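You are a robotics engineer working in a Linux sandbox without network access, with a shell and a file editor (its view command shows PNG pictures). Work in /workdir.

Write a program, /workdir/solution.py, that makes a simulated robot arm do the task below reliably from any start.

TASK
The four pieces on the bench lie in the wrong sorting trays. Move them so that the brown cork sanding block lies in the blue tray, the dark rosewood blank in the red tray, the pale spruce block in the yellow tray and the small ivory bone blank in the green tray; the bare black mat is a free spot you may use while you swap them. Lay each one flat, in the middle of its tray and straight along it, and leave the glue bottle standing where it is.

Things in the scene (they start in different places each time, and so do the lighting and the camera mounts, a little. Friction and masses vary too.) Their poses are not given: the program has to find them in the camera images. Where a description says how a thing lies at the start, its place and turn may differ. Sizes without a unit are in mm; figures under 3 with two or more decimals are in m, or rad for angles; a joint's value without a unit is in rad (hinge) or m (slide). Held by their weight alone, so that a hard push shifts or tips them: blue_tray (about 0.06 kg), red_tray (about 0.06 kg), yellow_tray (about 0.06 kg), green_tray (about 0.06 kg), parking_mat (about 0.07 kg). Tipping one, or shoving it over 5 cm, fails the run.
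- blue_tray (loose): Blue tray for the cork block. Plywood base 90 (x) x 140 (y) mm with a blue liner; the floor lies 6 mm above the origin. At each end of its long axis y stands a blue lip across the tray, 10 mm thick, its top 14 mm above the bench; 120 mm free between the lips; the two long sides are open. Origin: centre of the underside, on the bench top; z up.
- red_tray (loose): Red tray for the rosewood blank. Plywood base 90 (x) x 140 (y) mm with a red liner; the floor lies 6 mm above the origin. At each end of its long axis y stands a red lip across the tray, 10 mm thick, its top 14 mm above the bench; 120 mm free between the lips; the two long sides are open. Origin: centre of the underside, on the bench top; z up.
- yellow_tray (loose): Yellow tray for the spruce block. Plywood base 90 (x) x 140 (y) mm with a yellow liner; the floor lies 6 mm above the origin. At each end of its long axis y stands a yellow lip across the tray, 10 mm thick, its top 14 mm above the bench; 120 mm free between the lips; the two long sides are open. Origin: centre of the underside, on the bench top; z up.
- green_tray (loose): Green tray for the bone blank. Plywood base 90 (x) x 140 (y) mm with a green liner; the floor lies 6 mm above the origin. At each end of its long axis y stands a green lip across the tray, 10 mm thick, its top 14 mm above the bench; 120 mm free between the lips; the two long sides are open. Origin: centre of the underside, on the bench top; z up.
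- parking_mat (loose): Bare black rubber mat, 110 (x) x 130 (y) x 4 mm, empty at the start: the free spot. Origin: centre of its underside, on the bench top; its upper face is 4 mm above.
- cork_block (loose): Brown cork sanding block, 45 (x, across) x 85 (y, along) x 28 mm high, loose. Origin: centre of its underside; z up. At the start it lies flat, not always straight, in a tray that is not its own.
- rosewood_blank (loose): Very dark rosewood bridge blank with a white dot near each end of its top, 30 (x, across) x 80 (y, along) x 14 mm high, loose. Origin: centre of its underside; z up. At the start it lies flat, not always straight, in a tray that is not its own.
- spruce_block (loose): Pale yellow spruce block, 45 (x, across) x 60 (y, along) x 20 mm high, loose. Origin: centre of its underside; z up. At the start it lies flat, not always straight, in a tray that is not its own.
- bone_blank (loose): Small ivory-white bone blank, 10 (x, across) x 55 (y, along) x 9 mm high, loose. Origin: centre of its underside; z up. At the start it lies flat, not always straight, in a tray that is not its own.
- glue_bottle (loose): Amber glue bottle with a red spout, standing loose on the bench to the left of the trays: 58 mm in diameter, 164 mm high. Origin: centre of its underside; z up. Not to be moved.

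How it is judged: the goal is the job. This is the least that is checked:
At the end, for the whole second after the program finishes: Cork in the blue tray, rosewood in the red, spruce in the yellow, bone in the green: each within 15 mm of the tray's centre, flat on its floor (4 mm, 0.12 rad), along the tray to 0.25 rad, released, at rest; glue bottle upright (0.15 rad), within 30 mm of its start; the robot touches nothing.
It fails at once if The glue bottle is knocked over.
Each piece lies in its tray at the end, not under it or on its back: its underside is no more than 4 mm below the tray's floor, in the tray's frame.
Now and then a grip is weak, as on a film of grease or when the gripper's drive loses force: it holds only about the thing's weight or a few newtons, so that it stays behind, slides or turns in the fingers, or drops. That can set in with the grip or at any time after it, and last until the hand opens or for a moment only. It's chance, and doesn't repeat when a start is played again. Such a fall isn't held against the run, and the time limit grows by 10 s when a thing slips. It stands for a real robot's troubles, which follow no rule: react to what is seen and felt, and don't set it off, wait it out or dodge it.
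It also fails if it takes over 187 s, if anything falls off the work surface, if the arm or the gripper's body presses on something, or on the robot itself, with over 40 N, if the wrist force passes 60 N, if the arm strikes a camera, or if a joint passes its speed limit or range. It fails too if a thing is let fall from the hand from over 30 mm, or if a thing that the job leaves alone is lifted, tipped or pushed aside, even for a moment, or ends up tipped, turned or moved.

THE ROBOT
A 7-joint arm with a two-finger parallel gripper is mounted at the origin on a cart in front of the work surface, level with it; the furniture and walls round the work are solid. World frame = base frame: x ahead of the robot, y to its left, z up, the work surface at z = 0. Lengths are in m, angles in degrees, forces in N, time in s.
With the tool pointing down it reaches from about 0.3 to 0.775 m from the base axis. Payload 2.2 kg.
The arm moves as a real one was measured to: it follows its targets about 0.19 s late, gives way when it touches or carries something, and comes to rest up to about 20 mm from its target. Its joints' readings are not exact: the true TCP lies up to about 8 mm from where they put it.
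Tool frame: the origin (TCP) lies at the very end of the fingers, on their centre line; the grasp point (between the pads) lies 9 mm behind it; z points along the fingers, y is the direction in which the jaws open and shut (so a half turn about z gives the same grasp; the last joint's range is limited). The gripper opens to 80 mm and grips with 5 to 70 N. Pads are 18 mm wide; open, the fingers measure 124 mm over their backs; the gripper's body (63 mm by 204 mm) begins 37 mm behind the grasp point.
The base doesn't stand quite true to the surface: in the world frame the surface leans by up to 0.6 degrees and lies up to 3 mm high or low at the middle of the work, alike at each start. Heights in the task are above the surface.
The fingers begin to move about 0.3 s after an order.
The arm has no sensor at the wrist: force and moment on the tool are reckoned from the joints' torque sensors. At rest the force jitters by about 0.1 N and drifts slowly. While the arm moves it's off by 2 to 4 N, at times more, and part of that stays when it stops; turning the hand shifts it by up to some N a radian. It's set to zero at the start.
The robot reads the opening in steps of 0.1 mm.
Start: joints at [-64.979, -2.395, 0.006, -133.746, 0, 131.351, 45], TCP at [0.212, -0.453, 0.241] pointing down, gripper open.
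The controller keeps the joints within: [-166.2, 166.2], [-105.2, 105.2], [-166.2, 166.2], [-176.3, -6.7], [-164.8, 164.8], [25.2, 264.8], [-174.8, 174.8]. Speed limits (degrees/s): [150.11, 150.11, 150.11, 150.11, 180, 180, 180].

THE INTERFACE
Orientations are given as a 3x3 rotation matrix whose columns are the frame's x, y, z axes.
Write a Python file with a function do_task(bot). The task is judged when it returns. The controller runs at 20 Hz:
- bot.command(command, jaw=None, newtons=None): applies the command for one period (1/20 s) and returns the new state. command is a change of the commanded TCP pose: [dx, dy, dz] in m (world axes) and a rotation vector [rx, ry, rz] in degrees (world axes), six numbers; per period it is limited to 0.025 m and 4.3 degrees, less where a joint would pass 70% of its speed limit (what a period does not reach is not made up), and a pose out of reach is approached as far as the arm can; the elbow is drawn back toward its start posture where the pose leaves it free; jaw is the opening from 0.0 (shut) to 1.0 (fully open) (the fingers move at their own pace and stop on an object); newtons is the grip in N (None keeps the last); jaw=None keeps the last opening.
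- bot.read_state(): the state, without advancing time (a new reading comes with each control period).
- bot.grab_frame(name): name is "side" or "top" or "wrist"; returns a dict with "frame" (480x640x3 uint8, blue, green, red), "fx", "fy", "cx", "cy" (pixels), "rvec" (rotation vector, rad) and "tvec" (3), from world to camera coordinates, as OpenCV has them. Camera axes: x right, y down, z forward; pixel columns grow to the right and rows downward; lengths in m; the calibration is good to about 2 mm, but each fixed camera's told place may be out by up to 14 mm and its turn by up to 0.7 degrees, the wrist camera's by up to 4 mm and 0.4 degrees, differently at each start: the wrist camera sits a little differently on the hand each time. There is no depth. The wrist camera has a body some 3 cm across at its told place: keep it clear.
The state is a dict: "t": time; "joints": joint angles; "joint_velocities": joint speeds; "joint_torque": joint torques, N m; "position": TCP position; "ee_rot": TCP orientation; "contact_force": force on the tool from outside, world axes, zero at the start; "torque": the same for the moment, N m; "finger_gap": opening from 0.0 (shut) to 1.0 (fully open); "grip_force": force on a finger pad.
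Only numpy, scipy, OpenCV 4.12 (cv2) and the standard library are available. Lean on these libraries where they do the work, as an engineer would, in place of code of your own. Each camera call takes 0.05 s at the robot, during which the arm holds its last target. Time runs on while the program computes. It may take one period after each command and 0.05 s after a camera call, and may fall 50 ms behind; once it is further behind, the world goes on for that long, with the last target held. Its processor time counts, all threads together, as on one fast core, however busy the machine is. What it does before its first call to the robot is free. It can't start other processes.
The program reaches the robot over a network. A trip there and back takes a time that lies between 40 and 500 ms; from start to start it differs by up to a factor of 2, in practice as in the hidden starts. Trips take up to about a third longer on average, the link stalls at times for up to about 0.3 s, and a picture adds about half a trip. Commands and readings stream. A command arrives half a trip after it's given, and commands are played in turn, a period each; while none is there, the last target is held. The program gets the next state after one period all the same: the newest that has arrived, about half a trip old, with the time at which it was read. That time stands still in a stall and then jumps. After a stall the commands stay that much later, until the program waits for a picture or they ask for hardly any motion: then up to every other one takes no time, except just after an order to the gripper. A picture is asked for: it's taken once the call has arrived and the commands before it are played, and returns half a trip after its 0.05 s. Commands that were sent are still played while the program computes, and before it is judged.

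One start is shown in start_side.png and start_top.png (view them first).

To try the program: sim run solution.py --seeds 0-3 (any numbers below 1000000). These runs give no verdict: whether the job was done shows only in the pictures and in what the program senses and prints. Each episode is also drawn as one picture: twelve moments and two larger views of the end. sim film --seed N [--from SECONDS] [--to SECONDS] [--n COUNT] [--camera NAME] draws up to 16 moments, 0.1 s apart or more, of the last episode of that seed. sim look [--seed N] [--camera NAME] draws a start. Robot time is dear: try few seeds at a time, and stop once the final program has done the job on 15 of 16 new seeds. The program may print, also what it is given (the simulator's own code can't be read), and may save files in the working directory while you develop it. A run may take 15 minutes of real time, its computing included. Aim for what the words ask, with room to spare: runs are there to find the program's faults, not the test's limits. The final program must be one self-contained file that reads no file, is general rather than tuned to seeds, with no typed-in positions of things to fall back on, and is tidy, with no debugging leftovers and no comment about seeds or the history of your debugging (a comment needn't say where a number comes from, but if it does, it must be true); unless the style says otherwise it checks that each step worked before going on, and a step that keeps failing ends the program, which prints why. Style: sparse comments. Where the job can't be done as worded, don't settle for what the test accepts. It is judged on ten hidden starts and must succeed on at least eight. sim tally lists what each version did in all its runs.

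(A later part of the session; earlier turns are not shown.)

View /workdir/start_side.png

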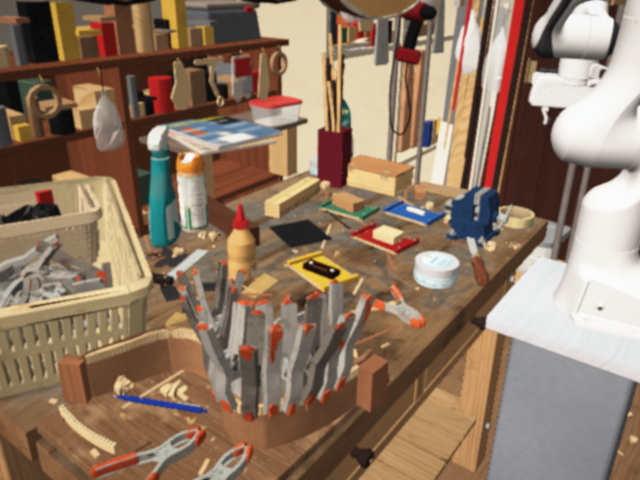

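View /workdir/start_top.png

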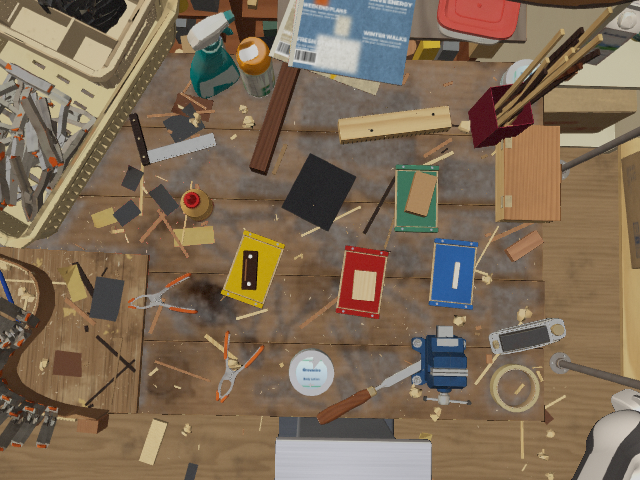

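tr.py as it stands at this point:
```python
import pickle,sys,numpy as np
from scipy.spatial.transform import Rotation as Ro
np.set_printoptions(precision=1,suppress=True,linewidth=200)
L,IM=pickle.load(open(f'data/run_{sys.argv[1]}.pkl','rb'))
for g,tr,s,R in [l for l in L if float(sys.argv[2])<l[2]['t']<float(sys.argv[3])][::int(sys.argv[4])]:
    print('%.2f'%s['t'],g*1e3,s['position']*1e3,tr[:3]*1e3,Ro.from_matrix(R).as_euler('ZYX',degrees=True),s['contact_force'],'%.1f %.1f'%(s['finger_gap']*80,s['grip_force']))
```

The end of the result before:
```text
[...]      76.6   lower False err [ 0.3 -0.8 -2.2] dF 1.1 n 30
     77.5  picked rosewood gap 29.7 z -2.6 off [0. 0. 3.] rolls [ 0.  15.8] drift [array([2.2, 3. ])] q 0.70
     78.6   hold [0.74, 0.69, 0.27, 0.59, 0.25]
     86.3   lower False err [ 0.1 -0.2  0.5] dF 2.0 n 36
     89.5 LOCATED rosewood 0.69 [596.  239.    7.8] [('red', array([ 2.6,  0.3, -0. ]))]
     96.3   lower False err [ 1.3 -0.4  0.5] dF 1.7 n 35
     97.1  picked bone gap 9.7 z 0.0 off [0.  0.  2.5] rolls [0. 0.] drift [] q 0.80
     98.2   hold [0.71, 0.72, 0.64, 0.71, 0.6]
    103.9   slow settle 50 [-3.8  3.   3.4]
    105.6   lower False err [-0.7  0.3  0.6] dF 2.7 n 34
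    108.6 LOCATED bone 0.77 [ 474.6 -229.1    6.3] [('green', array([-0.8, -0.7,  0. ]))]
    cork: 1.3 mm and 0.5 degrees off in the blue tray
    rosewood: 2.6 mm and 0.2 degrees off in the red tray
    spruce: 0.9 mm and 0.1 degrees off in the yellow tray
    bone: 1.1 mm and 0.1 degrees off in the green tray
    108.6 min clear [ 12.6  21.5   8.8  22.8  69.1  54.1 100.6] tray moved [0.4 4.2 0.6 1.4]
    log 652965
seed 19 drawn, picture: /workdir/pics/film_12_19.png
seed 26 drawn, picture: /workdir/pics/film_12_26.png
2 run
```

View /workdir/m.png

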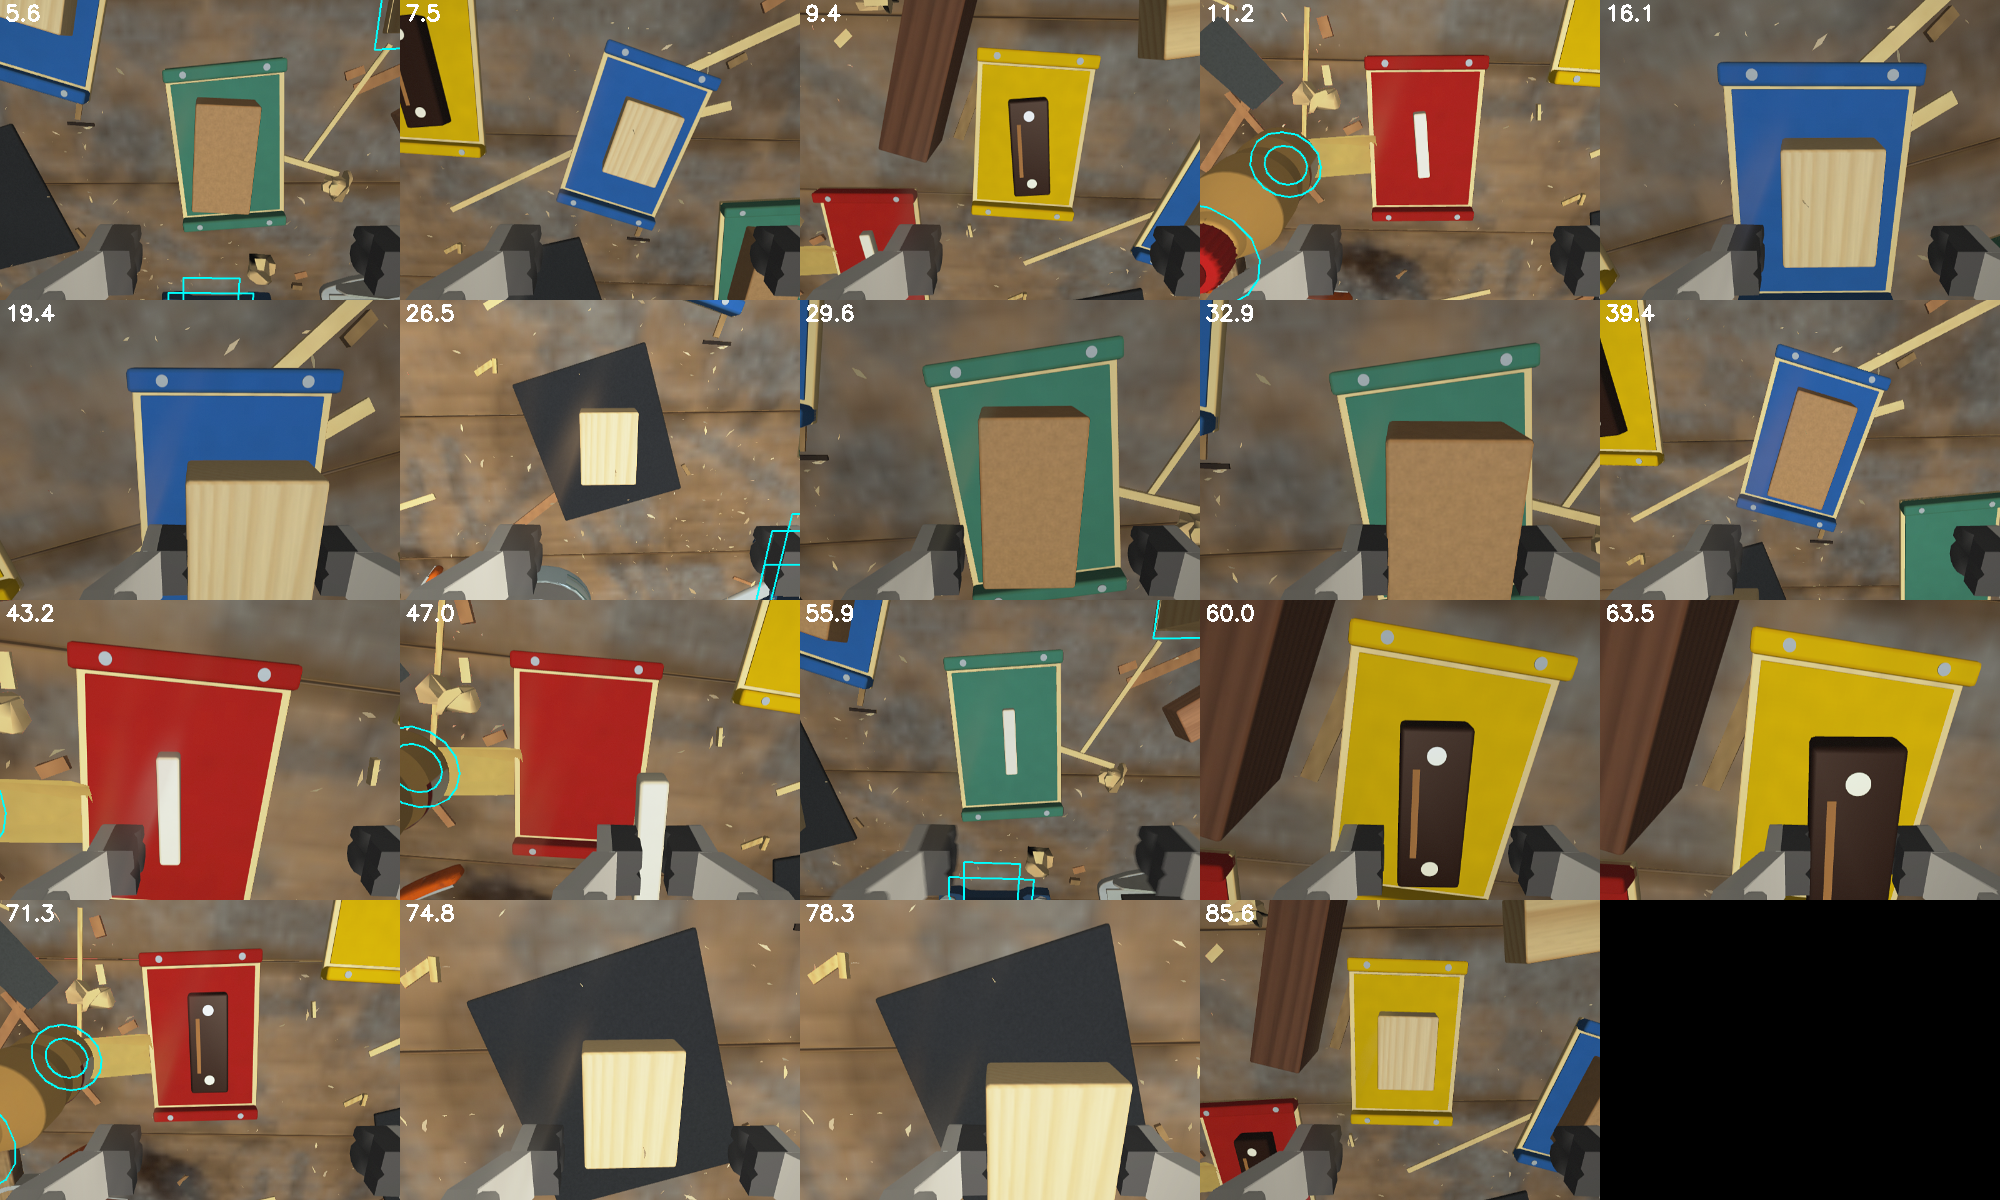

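```bash
cd /workdir; python3 tr.py 465072 73.9 77.4 2; echo; python3 tr.py 652965 74.8 77.4 2; echo; python3 tr.py 652965 101 105.7 3; echo; python3 tr.py 465072 68 71 3
```

```text
73.91 [464.5  28.7  75.5] [471.3  27.6 134.9] [8.5 0.5 0.1] [-0.5 -0.2 -0.7] [-0.7  1.2  0.7] 63.0 0.0
74.01 [464.5  28.7  63.3] [471.5  27.8 127.8] [8.4 0.5 0. ] [-0.4 -0.4 -0.7] [-0.8 -0.   0.5] 63.0 0.0
74.11 [464.5  28.7  53.7] [471.8  27.9 116.8] [8.  0.5 0. ] [-0.4 -0.6 -0.7] [-0.5  0.7  1.7] 63.0 0.0
74.20 [464.5  28.7  47.6] [471.7  28.  104.1] [7.3 0.5 0. ] [-0.4 -0.6 -0.6] [-0.5  0.9  0.3] 63.0 0.0
74.31 [464.5  28.7  45.5] [470.5  28.1  87.6] [6.4 0.4 0. ] [-0.4 -0.6 -0.6] [-0.8  0.3 -0.5] 63.0 0.0
74.40 [464.5  28.7  45.5] [468.9  28.   74.1] [6.4 0.4 0. ] [-0.4 -0.5 -0.6] [-1.5  1.1 -0.2] 63.0 0.0
74.51 [464.5  28.7  45.5] [466.9  27.8  60.5] [6.4 0.4 0. ] [-0.4 -0.3 -0.6] [-1.2  0.7 -0.5] 63.0 0.0
74.61 [464.5  28.7  45.5] [465.9  27.6  51.5] [6.4 0.4 0. ] [-0.4 -0.2 -0.7] [-0.5  1.6 -1.4] 63.0 0.0
74.69 [464.5  28.7  45.5] [465.7  27.5  46.9] [6.4 0.4 0. ] [-0.3 -0.1 -0.7] [-1.   1.4 -1.4] 63.0 0.0
74.80 [464.5  28.7  45.5] [466.   27.5  44.6] [6.4 0.4 0. ] [-0.3 -0.  -0.7] [-1.1  1.9 -0.7] 63.0 0.0
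75.20 [464.9  30.6  41.5] [467.7  27.7  45.3] [6.4 0.4 0. ] [-0.3 -0.2 -0.6] [-1.6  1.1 -1.5] 63.0 0.0
75.36 [465.1  31.5  37.5] [467.7  27.7  45.3] [6.4 0.4 0. ] [-0.4 -0.2 -0.6] [-1.7  1.1 -1.3] 63.0 0.0
75.47 [465.1  31.5  33.5] [467.7  27.7  45.3] [6.4 0.4 0. ] [-0.4 -0.2 -0.6] [-1.7  1.  -1.3] 63.0 0.0
75.57 [465.1  31.5  29.5] [467.6  28.4  44.9] [6.4 0.4 0. ] [-0.3 -0.2 -0.6] [-1.4  1.1 -1. ] 63.0 0.0
75.67 [465.1  31.5  25.5] [467.4  29.5  43.2] [6.2 0.6 0. ] [-0.2 -0.3 -0.6] [-0.9  0.9 -1.1] 63.0 0.0
75.77 [465.1  31.5  21.5] [467.   30.   39.9] [5.8 0.9 0. ] [-0.1 -0.3 -0.5] [-1.9  1.3 -0.2] 63.0 0.0
75.85 [465.1  31.5  17.5] [466.7  30.1  36.5] [5.5 1.1 0. ] [-0.  -0.3 -0.5] [-1.4  1.5  0.3] 63.0 0.0
75.97 [465.1  31.5  13.5] [466.3  30.2  31.3] [5.3 1.4 0. ] [-0.  -0.3 -0.6] [-1.9 -0.  -0.1] 63.0 0.0
76.07 [465.1  31.5  10.7] [466.1  30.5  26.9] [5.1 1.6 0. ] [ 0.  -0.2 -0.5] [-1.6  1.1  0.3] 63.0 0.0
76.16 [465.1  31.5   9.1] [465.9  30.7  23.1] [4.9 1.7 0. ] [ 0.1 -0.2 -0.5] [-1.8  1.3  0.8] 63.0 0.0
76.26 [465.1  31.5   8. ] [465.7  31.   19.1] [4.8 1.9 0. ] [ 0.  -0.2 -0.5] [-1.6  1.2 -0.1] 63.0 0.0
76.36 [465.1  31.5   7.6] [465.5  31.2  15.4] [4.7 1.9 0. ] [ 0.  -0.1 -0.4] [-2.   0.8  0.5] 63.0 0.0
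76.47 [465.1  31.5   7.5] [465.4  31.5  12.3] [4.7 2.  0. ] [-0.  -0.  -0.4] [-1.9  1.2 -0.3] 63.0 0.0
76.55 [465.1  31.5   7.5] [465.5  31.6  10.7] [4.7 2.  0. ] [-0.1 -0.  -0.3] [-1.9  1.  -0.1] 63.0 0.0
76.67 [465.1  31.5   7.5] [465.6  31.7   9.5] [4.7 2.  0. ] [-0.1  0.  -0.3] [-1.4  1.  -0.1] 63.0 0.0
76.77 [465.1  31.5   7.5] [465.7  31.8   9.2] [4.7 2.  0. ] [-0.1  0.  -0.2] [-1.6  0.9 -0.1] 63.0 0.0
76.86 [465.1  31.5   7.5] [465.9  31.8   9.3] [4.7 2.  0. ] [-0.1  0.  -0.2] [-1.7  0.9 -0.2] 63.0 0.0
76.94 [465.1  31.5   7.5] [466.   31.8   9.3] [4.7 2.  0. ] [-0.1  0.  -0.2] [-1.6  1.  -0.4] 60.8 0.0
77.07 [465.1  31.5   7.5] [466.   31.8   9.3] [4.7 2.  0. ] [-0.1  0.  -0.2] [-1.7  1.1 -0.3] 49.8 0.0
77.17 [465.1  31.5   7.5] [466.1  31.8   9.3] [4.7 2.  0. ] [-0.1  0.  -0.2] [-2.   1.  -0.1] 44.6 25.0
77.26 [465.1  31.5   7.5] [466.   31.9   9.3] [4.7 2.  0. ] [-0.1  0.  -0.2] [-1.9  0.9  0.1] 44.6 25.0
77.37 [465.1  31.5   8.2] [466.   31.8   9.3] [1.7 1.3 1.8] [-0.1  0.  -0.2] [-1.9  1.   0.1] 44.6 25.0

75.11 [ 480.2 -225.4   36.3] [ 481.8 -228.8   38. ] [ 5.8 -2.7  0. ] [-10.5  -0.   -0.5] [-0.8  1.6 -0.4] 48.0 0.0
75.21 [ 481.7 -223.4   32.3] [ 481.8 -228.8   38. ] [ 5.8 -2.7  0. ] [-10.5  -0.   -0.5] [-0.9  1.6 -0.4] 48.0 0.0
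75.31 [ 481.7 -223.4   28.3] [ 481.9 -228.3   37.9] [ 5.8 -2.7  0. ] [-10.5  -0.   -0.5] [-1.1  1.3 -0.4] 48.0 0.0
75.41 [ 481.7 -223.4   24.3] [ 482.4 -227.    36.7] [ 5.8 -2.7  0. ] [-10.4  -0.1  -0.4] [-0.5  1.4  0. ] 48.0 0.0
75.50 [ 481.7 -223.4   20.3] [ 482.6 -225.8   34.2] [ 5.8 -2.7  0. ] [-10.2  -0.1  -0.4] [-0.2  1.6  0.6] 48.0 0.0
75.53 [ 481.7 -223.4   16.3] [ 482.6 -225.5   33.3] [ 5.6 -2.4  0. ] [-10.2  -0.1  -0.4] [-0.4  1.6  0.8] 48.0 0.0
75.71 [ 481.7 -223.4   14.3] [ 482.2 -224.9   25.6] [ 5.6 -2.4  0. ] [-10.2  -0.1  -0.4] [-0.5  2.   0.6] 48.0 0.0
75.81 [ 481.7 -223.4   11.3] [ 482.2 -225.    22.3] [ 5.5 -2.1  0. ] [-10.2   0.   -0.4] [-0.7  1.5  0.8] 48.0 0.0
75.91 [ 481.7 -223.4    8.9] [ 482.4 -225.1   20.1] [ 5.5 -1.8  0. ] [-10.2   0.   -0.4] [-0.3  1.7  1.2] 48.0 0.0
76.01 [ 481.7 -223.4    7.2] [ 482.5 -225.1   17.8] [ 5.4 -1.6  0. ] [-10.2  -0.   -0.4] [0.  2.  1.1] 48.0 0.0
76.10 [ 481.7 -223.4    6. ] [ 482.4 -224.9   15.7] [ 5.2 -1.3  0. ] [-10.2  -0.   -0.4] [-0.   2.4  1. ] 48.0 0.0
76.21 [ 481.7 -223.4    5.2] [ 482.4 -224.7   13.2] [ 5.1 -1.1  0. ] [-10.2  -0.   -0.3] [-0.   2.3  1. ] 48.0 0.0
76.30 [ 481.7 -223.4    4.9] [ 482.3 -224.5   11. ] [ 5.  -0.9  0. ] [-10.2  -0.   -0.3] [-0.1  1.9  0.9] 48.0 0.0
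76.33 [ 481.7 -223.4    4.8] [ 482.2 -224.5   10.3] [ 4.9 -0.7  0. ] [-10.2   0.   -0.3] [0.1 1.7 0.9] 48.0 0.0
76.33 [ 481.7 -223.4    4.7] [ 482.2 -224.5   10.3] [ 4.9 -0.7  0. ] [-10.2   0.   -0.3] [0.1 1.7 0.9] 48.0 0.0
76.61 [ 481.7 -223.4    4.7] [ 482.1 -224.1    6.8] [ 4.9 -0.7  0. ] [-10.2   0.   -0.2] [0.5 1.9 1. ] 48.0 0.0
76.71 [ 481.7 -223.4    4.7] [ 482.1 -224.     6.6] [ 4.9 -0.7  0. ] [-10.2   0.   -0.2] [-0.1  2.4  1.7] 48.0 0.4
76.80 [ 481.7 -223.4    4.7] [ 482.1 -224.     6.5] [ 4.9 -0.7  0. ] [-10.2   0.   -0.1] [-0.3  2.1  1.8] 48.0 0.5
76.91 [ 481.7 -223.4    4.7] [ 482.1 -224.     6.6] [ 4.9 -0.7  0. ] [-10.2   0.   -0.1] [-0.4  2.3  2.3] 48.0 0.7
77.01 [ 481.7 -223.4    4.7] [ 482.1 -224.     6.6] [ 4.9 -0.7  0. ] [-10.2   0.   -0.1] [-0.4  2.3  2.6] 48.0 0.9
77.10 [ 481.7 -223.4    4.7] [ 482.2 -224.2    6.6] [ 4.9 -0.7  0. ] [-10.3  -0.   -0.1] [0.5 1.8 0.7] 46.4 0.0
77.21 [ 481.7 -223.4    4.7] [ 482.3 -224.1    6.7] [ 4.9 -0.7  0. ] [-10.3  -0.   -0.1] [0.5 1.9 0.6] 37.3 0.0
77.31 [ 481.7 -223.4    4.7] [ 482.3 -224.     6.6] [ 4.9 -0.7  0. ] [-10.3  -0.   -0.1] [0.6 1.9 0.7] 29.7 25.0

101.03 [ 482.5 -222.9   36.3] [ 497.5 -225.9   31.6] [-0.  0.  3.] [0.5 0.6 0.1] [ 1.6  0.8 -1.1] 9.7 25.0
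101.17 [ 479.1 -223.7   36.3] [ 491.  -226.5   31.9] [-0.  0.  3.] [-3.   0.7  0. ] [ 2.4  1.  -1.3] 9.7 25.0
101.33 [ 477.5 -224.1   36.3] [ 486.3 -226.5   32.1] [-0.  0.  3.] [-5.6  0.7 -0.1] [ 2.4  1.1 -1. ] 9.7 25.0
101.47 [ 477.4 -224.1   36.3] [ 483.4 -226.4   32.3] [-0.  0.  3.] [-7.3  0.7 -0.1] [ 1.7  1.3 -0.8] 9.7 25.0
101.62 [ 477.4 -224.1   36.3] [ 481.6 -227.4   32.6] [-0.  0.  3.] [-8.1  0.7 -0.1] [ 1.4  1.1 -0.4] 9.7 25.0
101.78 [ 477.4 -224.1   36.3] [ 481.3 -227.8   32.8] [-0.  0.  3.] [-8.5  0.6  0. ] [ 1.1  1.2 -0.9] 9.7 25.0
101.92 [ 477.4 -224.1   36.3] [ 481.4 -227.7   32.7] [-0.  0.  3.] [-8.6  0.6  0.1] [ 1.   1.3 -0.8] 9.7 25.0
102.08 [ 477.4 -224.1   36.3] [ 481.5 -227.6   32.5] [-0.  0.  3.] [-8.6  0.6  0.1] [ 1.1  1.2 -0.8] 9.7 25.0
102.22 [ 477.4 -224.1   36.3] [ 481.5 -227.5   32.5] [-0.  0.  3.] [-8.6  0.6  0.1] [ 1.1  1.1 -0.8] 9.7 25.0
102.38 [ 477.4 -224.1   36.3] [ 481.5 -227.5   32.5] [-0.  0.  3.] [-8.6  0.6  0.1] [ 1.1  1.  -0.9] 9.7 25.0
102.53 [ 477.4 -224.1   36.3] [ 481.5 -227.5   32.5] [-0.  0.  3.] [-8.6  0.6  0.2] [ 1.1  1.  -0.8] 9.7 25.0
102.67 [ 477.4 -224.1   36.3] [ 481.6 -227.5   32.5] [-0.  0.  3.] [-8.6  0.6  0.2] [ 1.1  1.  -0.8] 9.7 25.0
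102.83 [ 477.4 -224.1   36.3] [ 481.6 -227.5   32.5] [-0.  0.  3.] [-8.6  0.6  0.2] [ 1.2  1.1 -0.8] 9.7 25.0
102.97 [ 477.4 -224.1   36.3] [ 481.6 -227.5   32.5] [-0.  0.  3.] [-8.6  0.6  0.2] [ 1.3  1.  -0.8] 9.7 25.0
103.12 [ 477.4 -224.1   36.3] [ 481.6 -227.5   32.5] [-0.  0.  3.] [-8.6  0.6  0.2] [ 1.3  1.1 -0.9] 9.7 25.0
103.28 [ 477.4 -224.1   36.3] [ 481.6 -227.5   32.6] [-0.  0.  3.] [-8.6  0.5  0.2] [ 1.2  1.1 -0.9] 9.7 25.0
103.42 [ 477.4 -224.1   36.3] [ 481.6 -227.4   32.6] [-0.  0.  3.] [-8.6  0.5  0.2] [ 1.1  1.1 -0.8] 9.7 25.0
103.57 [ 477.4 -224.1   36.3] [ 481.6 -227.4   32.5] [-0.4  0.3  3.4] [-8.6  0.5  0.2] [ 1.1  1.2 -0.8] 9.7 25.0
103.72 [ 477.4 -224.1   36.3] [ 481.6 -227.4   32.6] [-1.7  1.3  4.5] [-8.7  0.5  0.2] [ 1.2  1.  -0.9] 9.7 25.0
103.88 [ 477.4 -224.1   36.3] [ 481.2 -227.1   32.9] [-2.5  2.   5.3] [-8.8  0.4  0.2] [ 0.9  1.  -1.6] 9.7 25.0
104.03 [ 477.4 -224.1   35.6] [ 480.1 -226.1   33.8] [ 1.7 -0.5  0. ] [-9.   0.3  0.1] [ 0.8  1.4 -1.5] 9.7 25.0
104.17 [ 477.4 -224.1   29.6] [ 480.4 -225.7   34.1] [ 4.5 -2.1  0. ] [-8.9  0.1  0.1] [ 0.3  1.3 -1.8] 9.7 25.0
104.33 [ 477.4 -224.1   23.6] [ 481.  -226.2   33.9] [ 4.5 -2.1  0. ] [-8.9 -0.1  0.1] [-0.2  1.6 -0.6] 9.7 25.0
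104.47 [ 477.4 -224.1   17.6] [ 480.5 -226.6   30.5] [ 3.7 -1.6  0. ] [-8.8 -0.2  0.1] [-0.4  1.5  0.1] 9.7 25.0
104.62 [ 477.4 -224.1   11.7] [ 479.3 -226.2   24.3] [ 3. -1.  0.] [-8.7 -0.2  0.1] [-0.7  0.9  1.2] 9.7 25.0
104.78 [ 477.4 -224.1    8.2] [ 477.8 -225.3   17.5] [ 2.7 -0.6  0. ] [-8.8 -0.1  0.1] [ 0.2  1.1 -0.1] 9.7 25.0
104.92 [ 477.4 -224.1    6.6] [ 476.5 -224.3   11.7] [ 2.7 -0.4  0. ] [-8.8 -0.1  0. ] [-0.1  1.6 -0.7] 9.7 25.0
105.08 [ 477.4 -224.1    5.7] [ 475.7 -223.7    8.4] [ 3.  -0.4  0. ] [-8.9 -0.  -0. ] [-0.1  1.3 -0.2] 9.7 25.0
105.22 [ 477.4 -224.1    4.8] [ 475.6 -223.4    7.4] [ 3.4 -0.6  0. ] [-9.  0. -0.] [-0.1  1.1  0. ] 9.7 25.0
105.38 [ 477.4 -224.1    3.9] [ 476.1 -223.6    7.4] [ 3.8 -0.7  0. ] [-9.1 -0.  -0. ] [-0.2  1.   0.4] 9.7 25.0
105.53 [ 477.4 -224.1    3. ] [ 476.6 -223.8    7.4] [ 4.  -0.8  0. ] [-9.1 -0.  -0. ] [-0.5  1.   1.3] 9.7 25.0
105.67 [ 477.4 -224.1    2.7] [ 476.9 -224.     7.4] [ 4.1 -0.8  0. ] [-9.2 -0.1 -0. ] [-0.9  1.3  1.6] 9.7 25.0

68.01 [579.7 257.5  18. ] [578.1 254.8  25. ] [4.3 4.2 0. ] [ 1.5  0.1 19.7] [-1.7  0.3  0.5] 29.6 25.0
68.17 [579.7 257.5  17. ] [578.7 255.   20.5] [4.6 4.8 0. ] [ 1.5  0.1 19.8] [-0.9  0.5 -0.5] 29.6 25.0
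68.31 [579.7 257.5  16.4] [579.4 255.4  18.3] [4.8 5.2 0. ] [ 1.5  0.1 19.8] [-1.   0.9 -0.6] 29.6 25.0
68.47 [579.7 257.5  16.4] [580.1 256.1  17.4] [4.8 5.2 0. ] [ 1.5  0.1 19.9] [-0.9  0.6 -0.4] 29.6 25.0
68.62 [579.7 257.5  16.4] [580.4 256.5  17.4] [4.8 5.2 0. ] [ 1.5  0.1 19.9] [-1.1  0.2 -0.5] 29.6 25.0
68.77 [579.7 257.5  16.4] [580.9 257.3  18. ] [4.8 5.2 0. ] [ 1.5 -0.  20. ] [-1.8  0.7  2. ] 35.0 1.6
68.92 [579.7 257.5  16.4] [581.9 259.7  19.7] [4.8 5.2 0. ] [ 1.6 -0.2 20.2] [-1.   0.   0.2] 43.4 0.9
69.06 [579.7 257.5  21.5] [582.  259.8  19.7] [-2.   0.2  3.9] [ 1.6 -0.2 20.2] [-1.  -0.1  0.3] 44.0 1.0
69.22 [579.7 257.5  36. ] [582.  259.8  19.7] [-5.4 -2.   5.3] [ 1.6 -0.2 20.2] [-1.  -0.1  0.2] 44.0 1.1
69.36 [579.7 257.5  57.5] [582.6 259.9  21.2] [-7.3 -3.1  5.7] [ 1.6 -0.3 20.2] [-0.9 -0.7 -2.9] 44.0 0.0
69.51 [579.7 257.5  82.4] [584.1 259.7  30.3] [-8.3 -3.6  5.9] [ 1.8 -0.8 20.2] [-1.3  0.1 -3. ] 44.0 0.0
69.67 [579.7 257.5 106.6] [584.8 259.3  52. ] [-8.5 -3.8  5.9] [ 2.3 -1.  20.1] [-0.8  1.1 -2.6] 44.0 0.0
69.79 [579.7 257.5 126.1] [585.2 258.7  75. ] [-8.  -3.6  6. ] [ 2.5 -1.  20.1] [-1.1  0.7 -1.3] 44.0 0.0
69.97 [579.7 257.5 137.7] [584.6 258.5 107.2] [-6.9 -3.1  6. ] [ 2.6 -1.  20. ] [-0.9  0.  -2.2] 44.0 0.0
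70.10 [579.7 257.3 140. ] [583.7 258.4 126.5] [-4.2 -1.9  5.1] [ 2.6 -1.1 20. ] [-1.2  0.5 -0.8] 44.0 0.0
70.26 [579.6 255.6 140. ] [583.3 257.5 140.1] [-1.4 -0.6  3.7] [ 2.6 -1.1 19.9] [-0.5  1.8 -1.8] 44.0 0.0
70.35 [579.5 252.3 140. ] [583.8 256.9 142.8] [-0.5 -0.2  3.2] [ 2.5 -1.2 19.9] [-0.3  0.9 -1.2] 44.0 0.0
70.56 [579.4 248.4 140. ] [583.9 253.  139.3] [-0.2 -0.1  3.1] [ 1.9 -1.  17.9] [-0.4  1.4  0.6] 48.7 0.0
70.71 [579.3 245.1 140. ] [582.4 251.6 136. ] [-0.1 -0.   3. ] [ 1.7 -0.9 14.9] [-0.8  1.1  0.8] 62.9 0.0
70.86 [579.3 243.4 140. ] [581.4 248.6 134. ] [-0. -0.  3.] [ 1.4 -0.7 10. ] [0.3 1.5 0.6] 77.2 0.0
```

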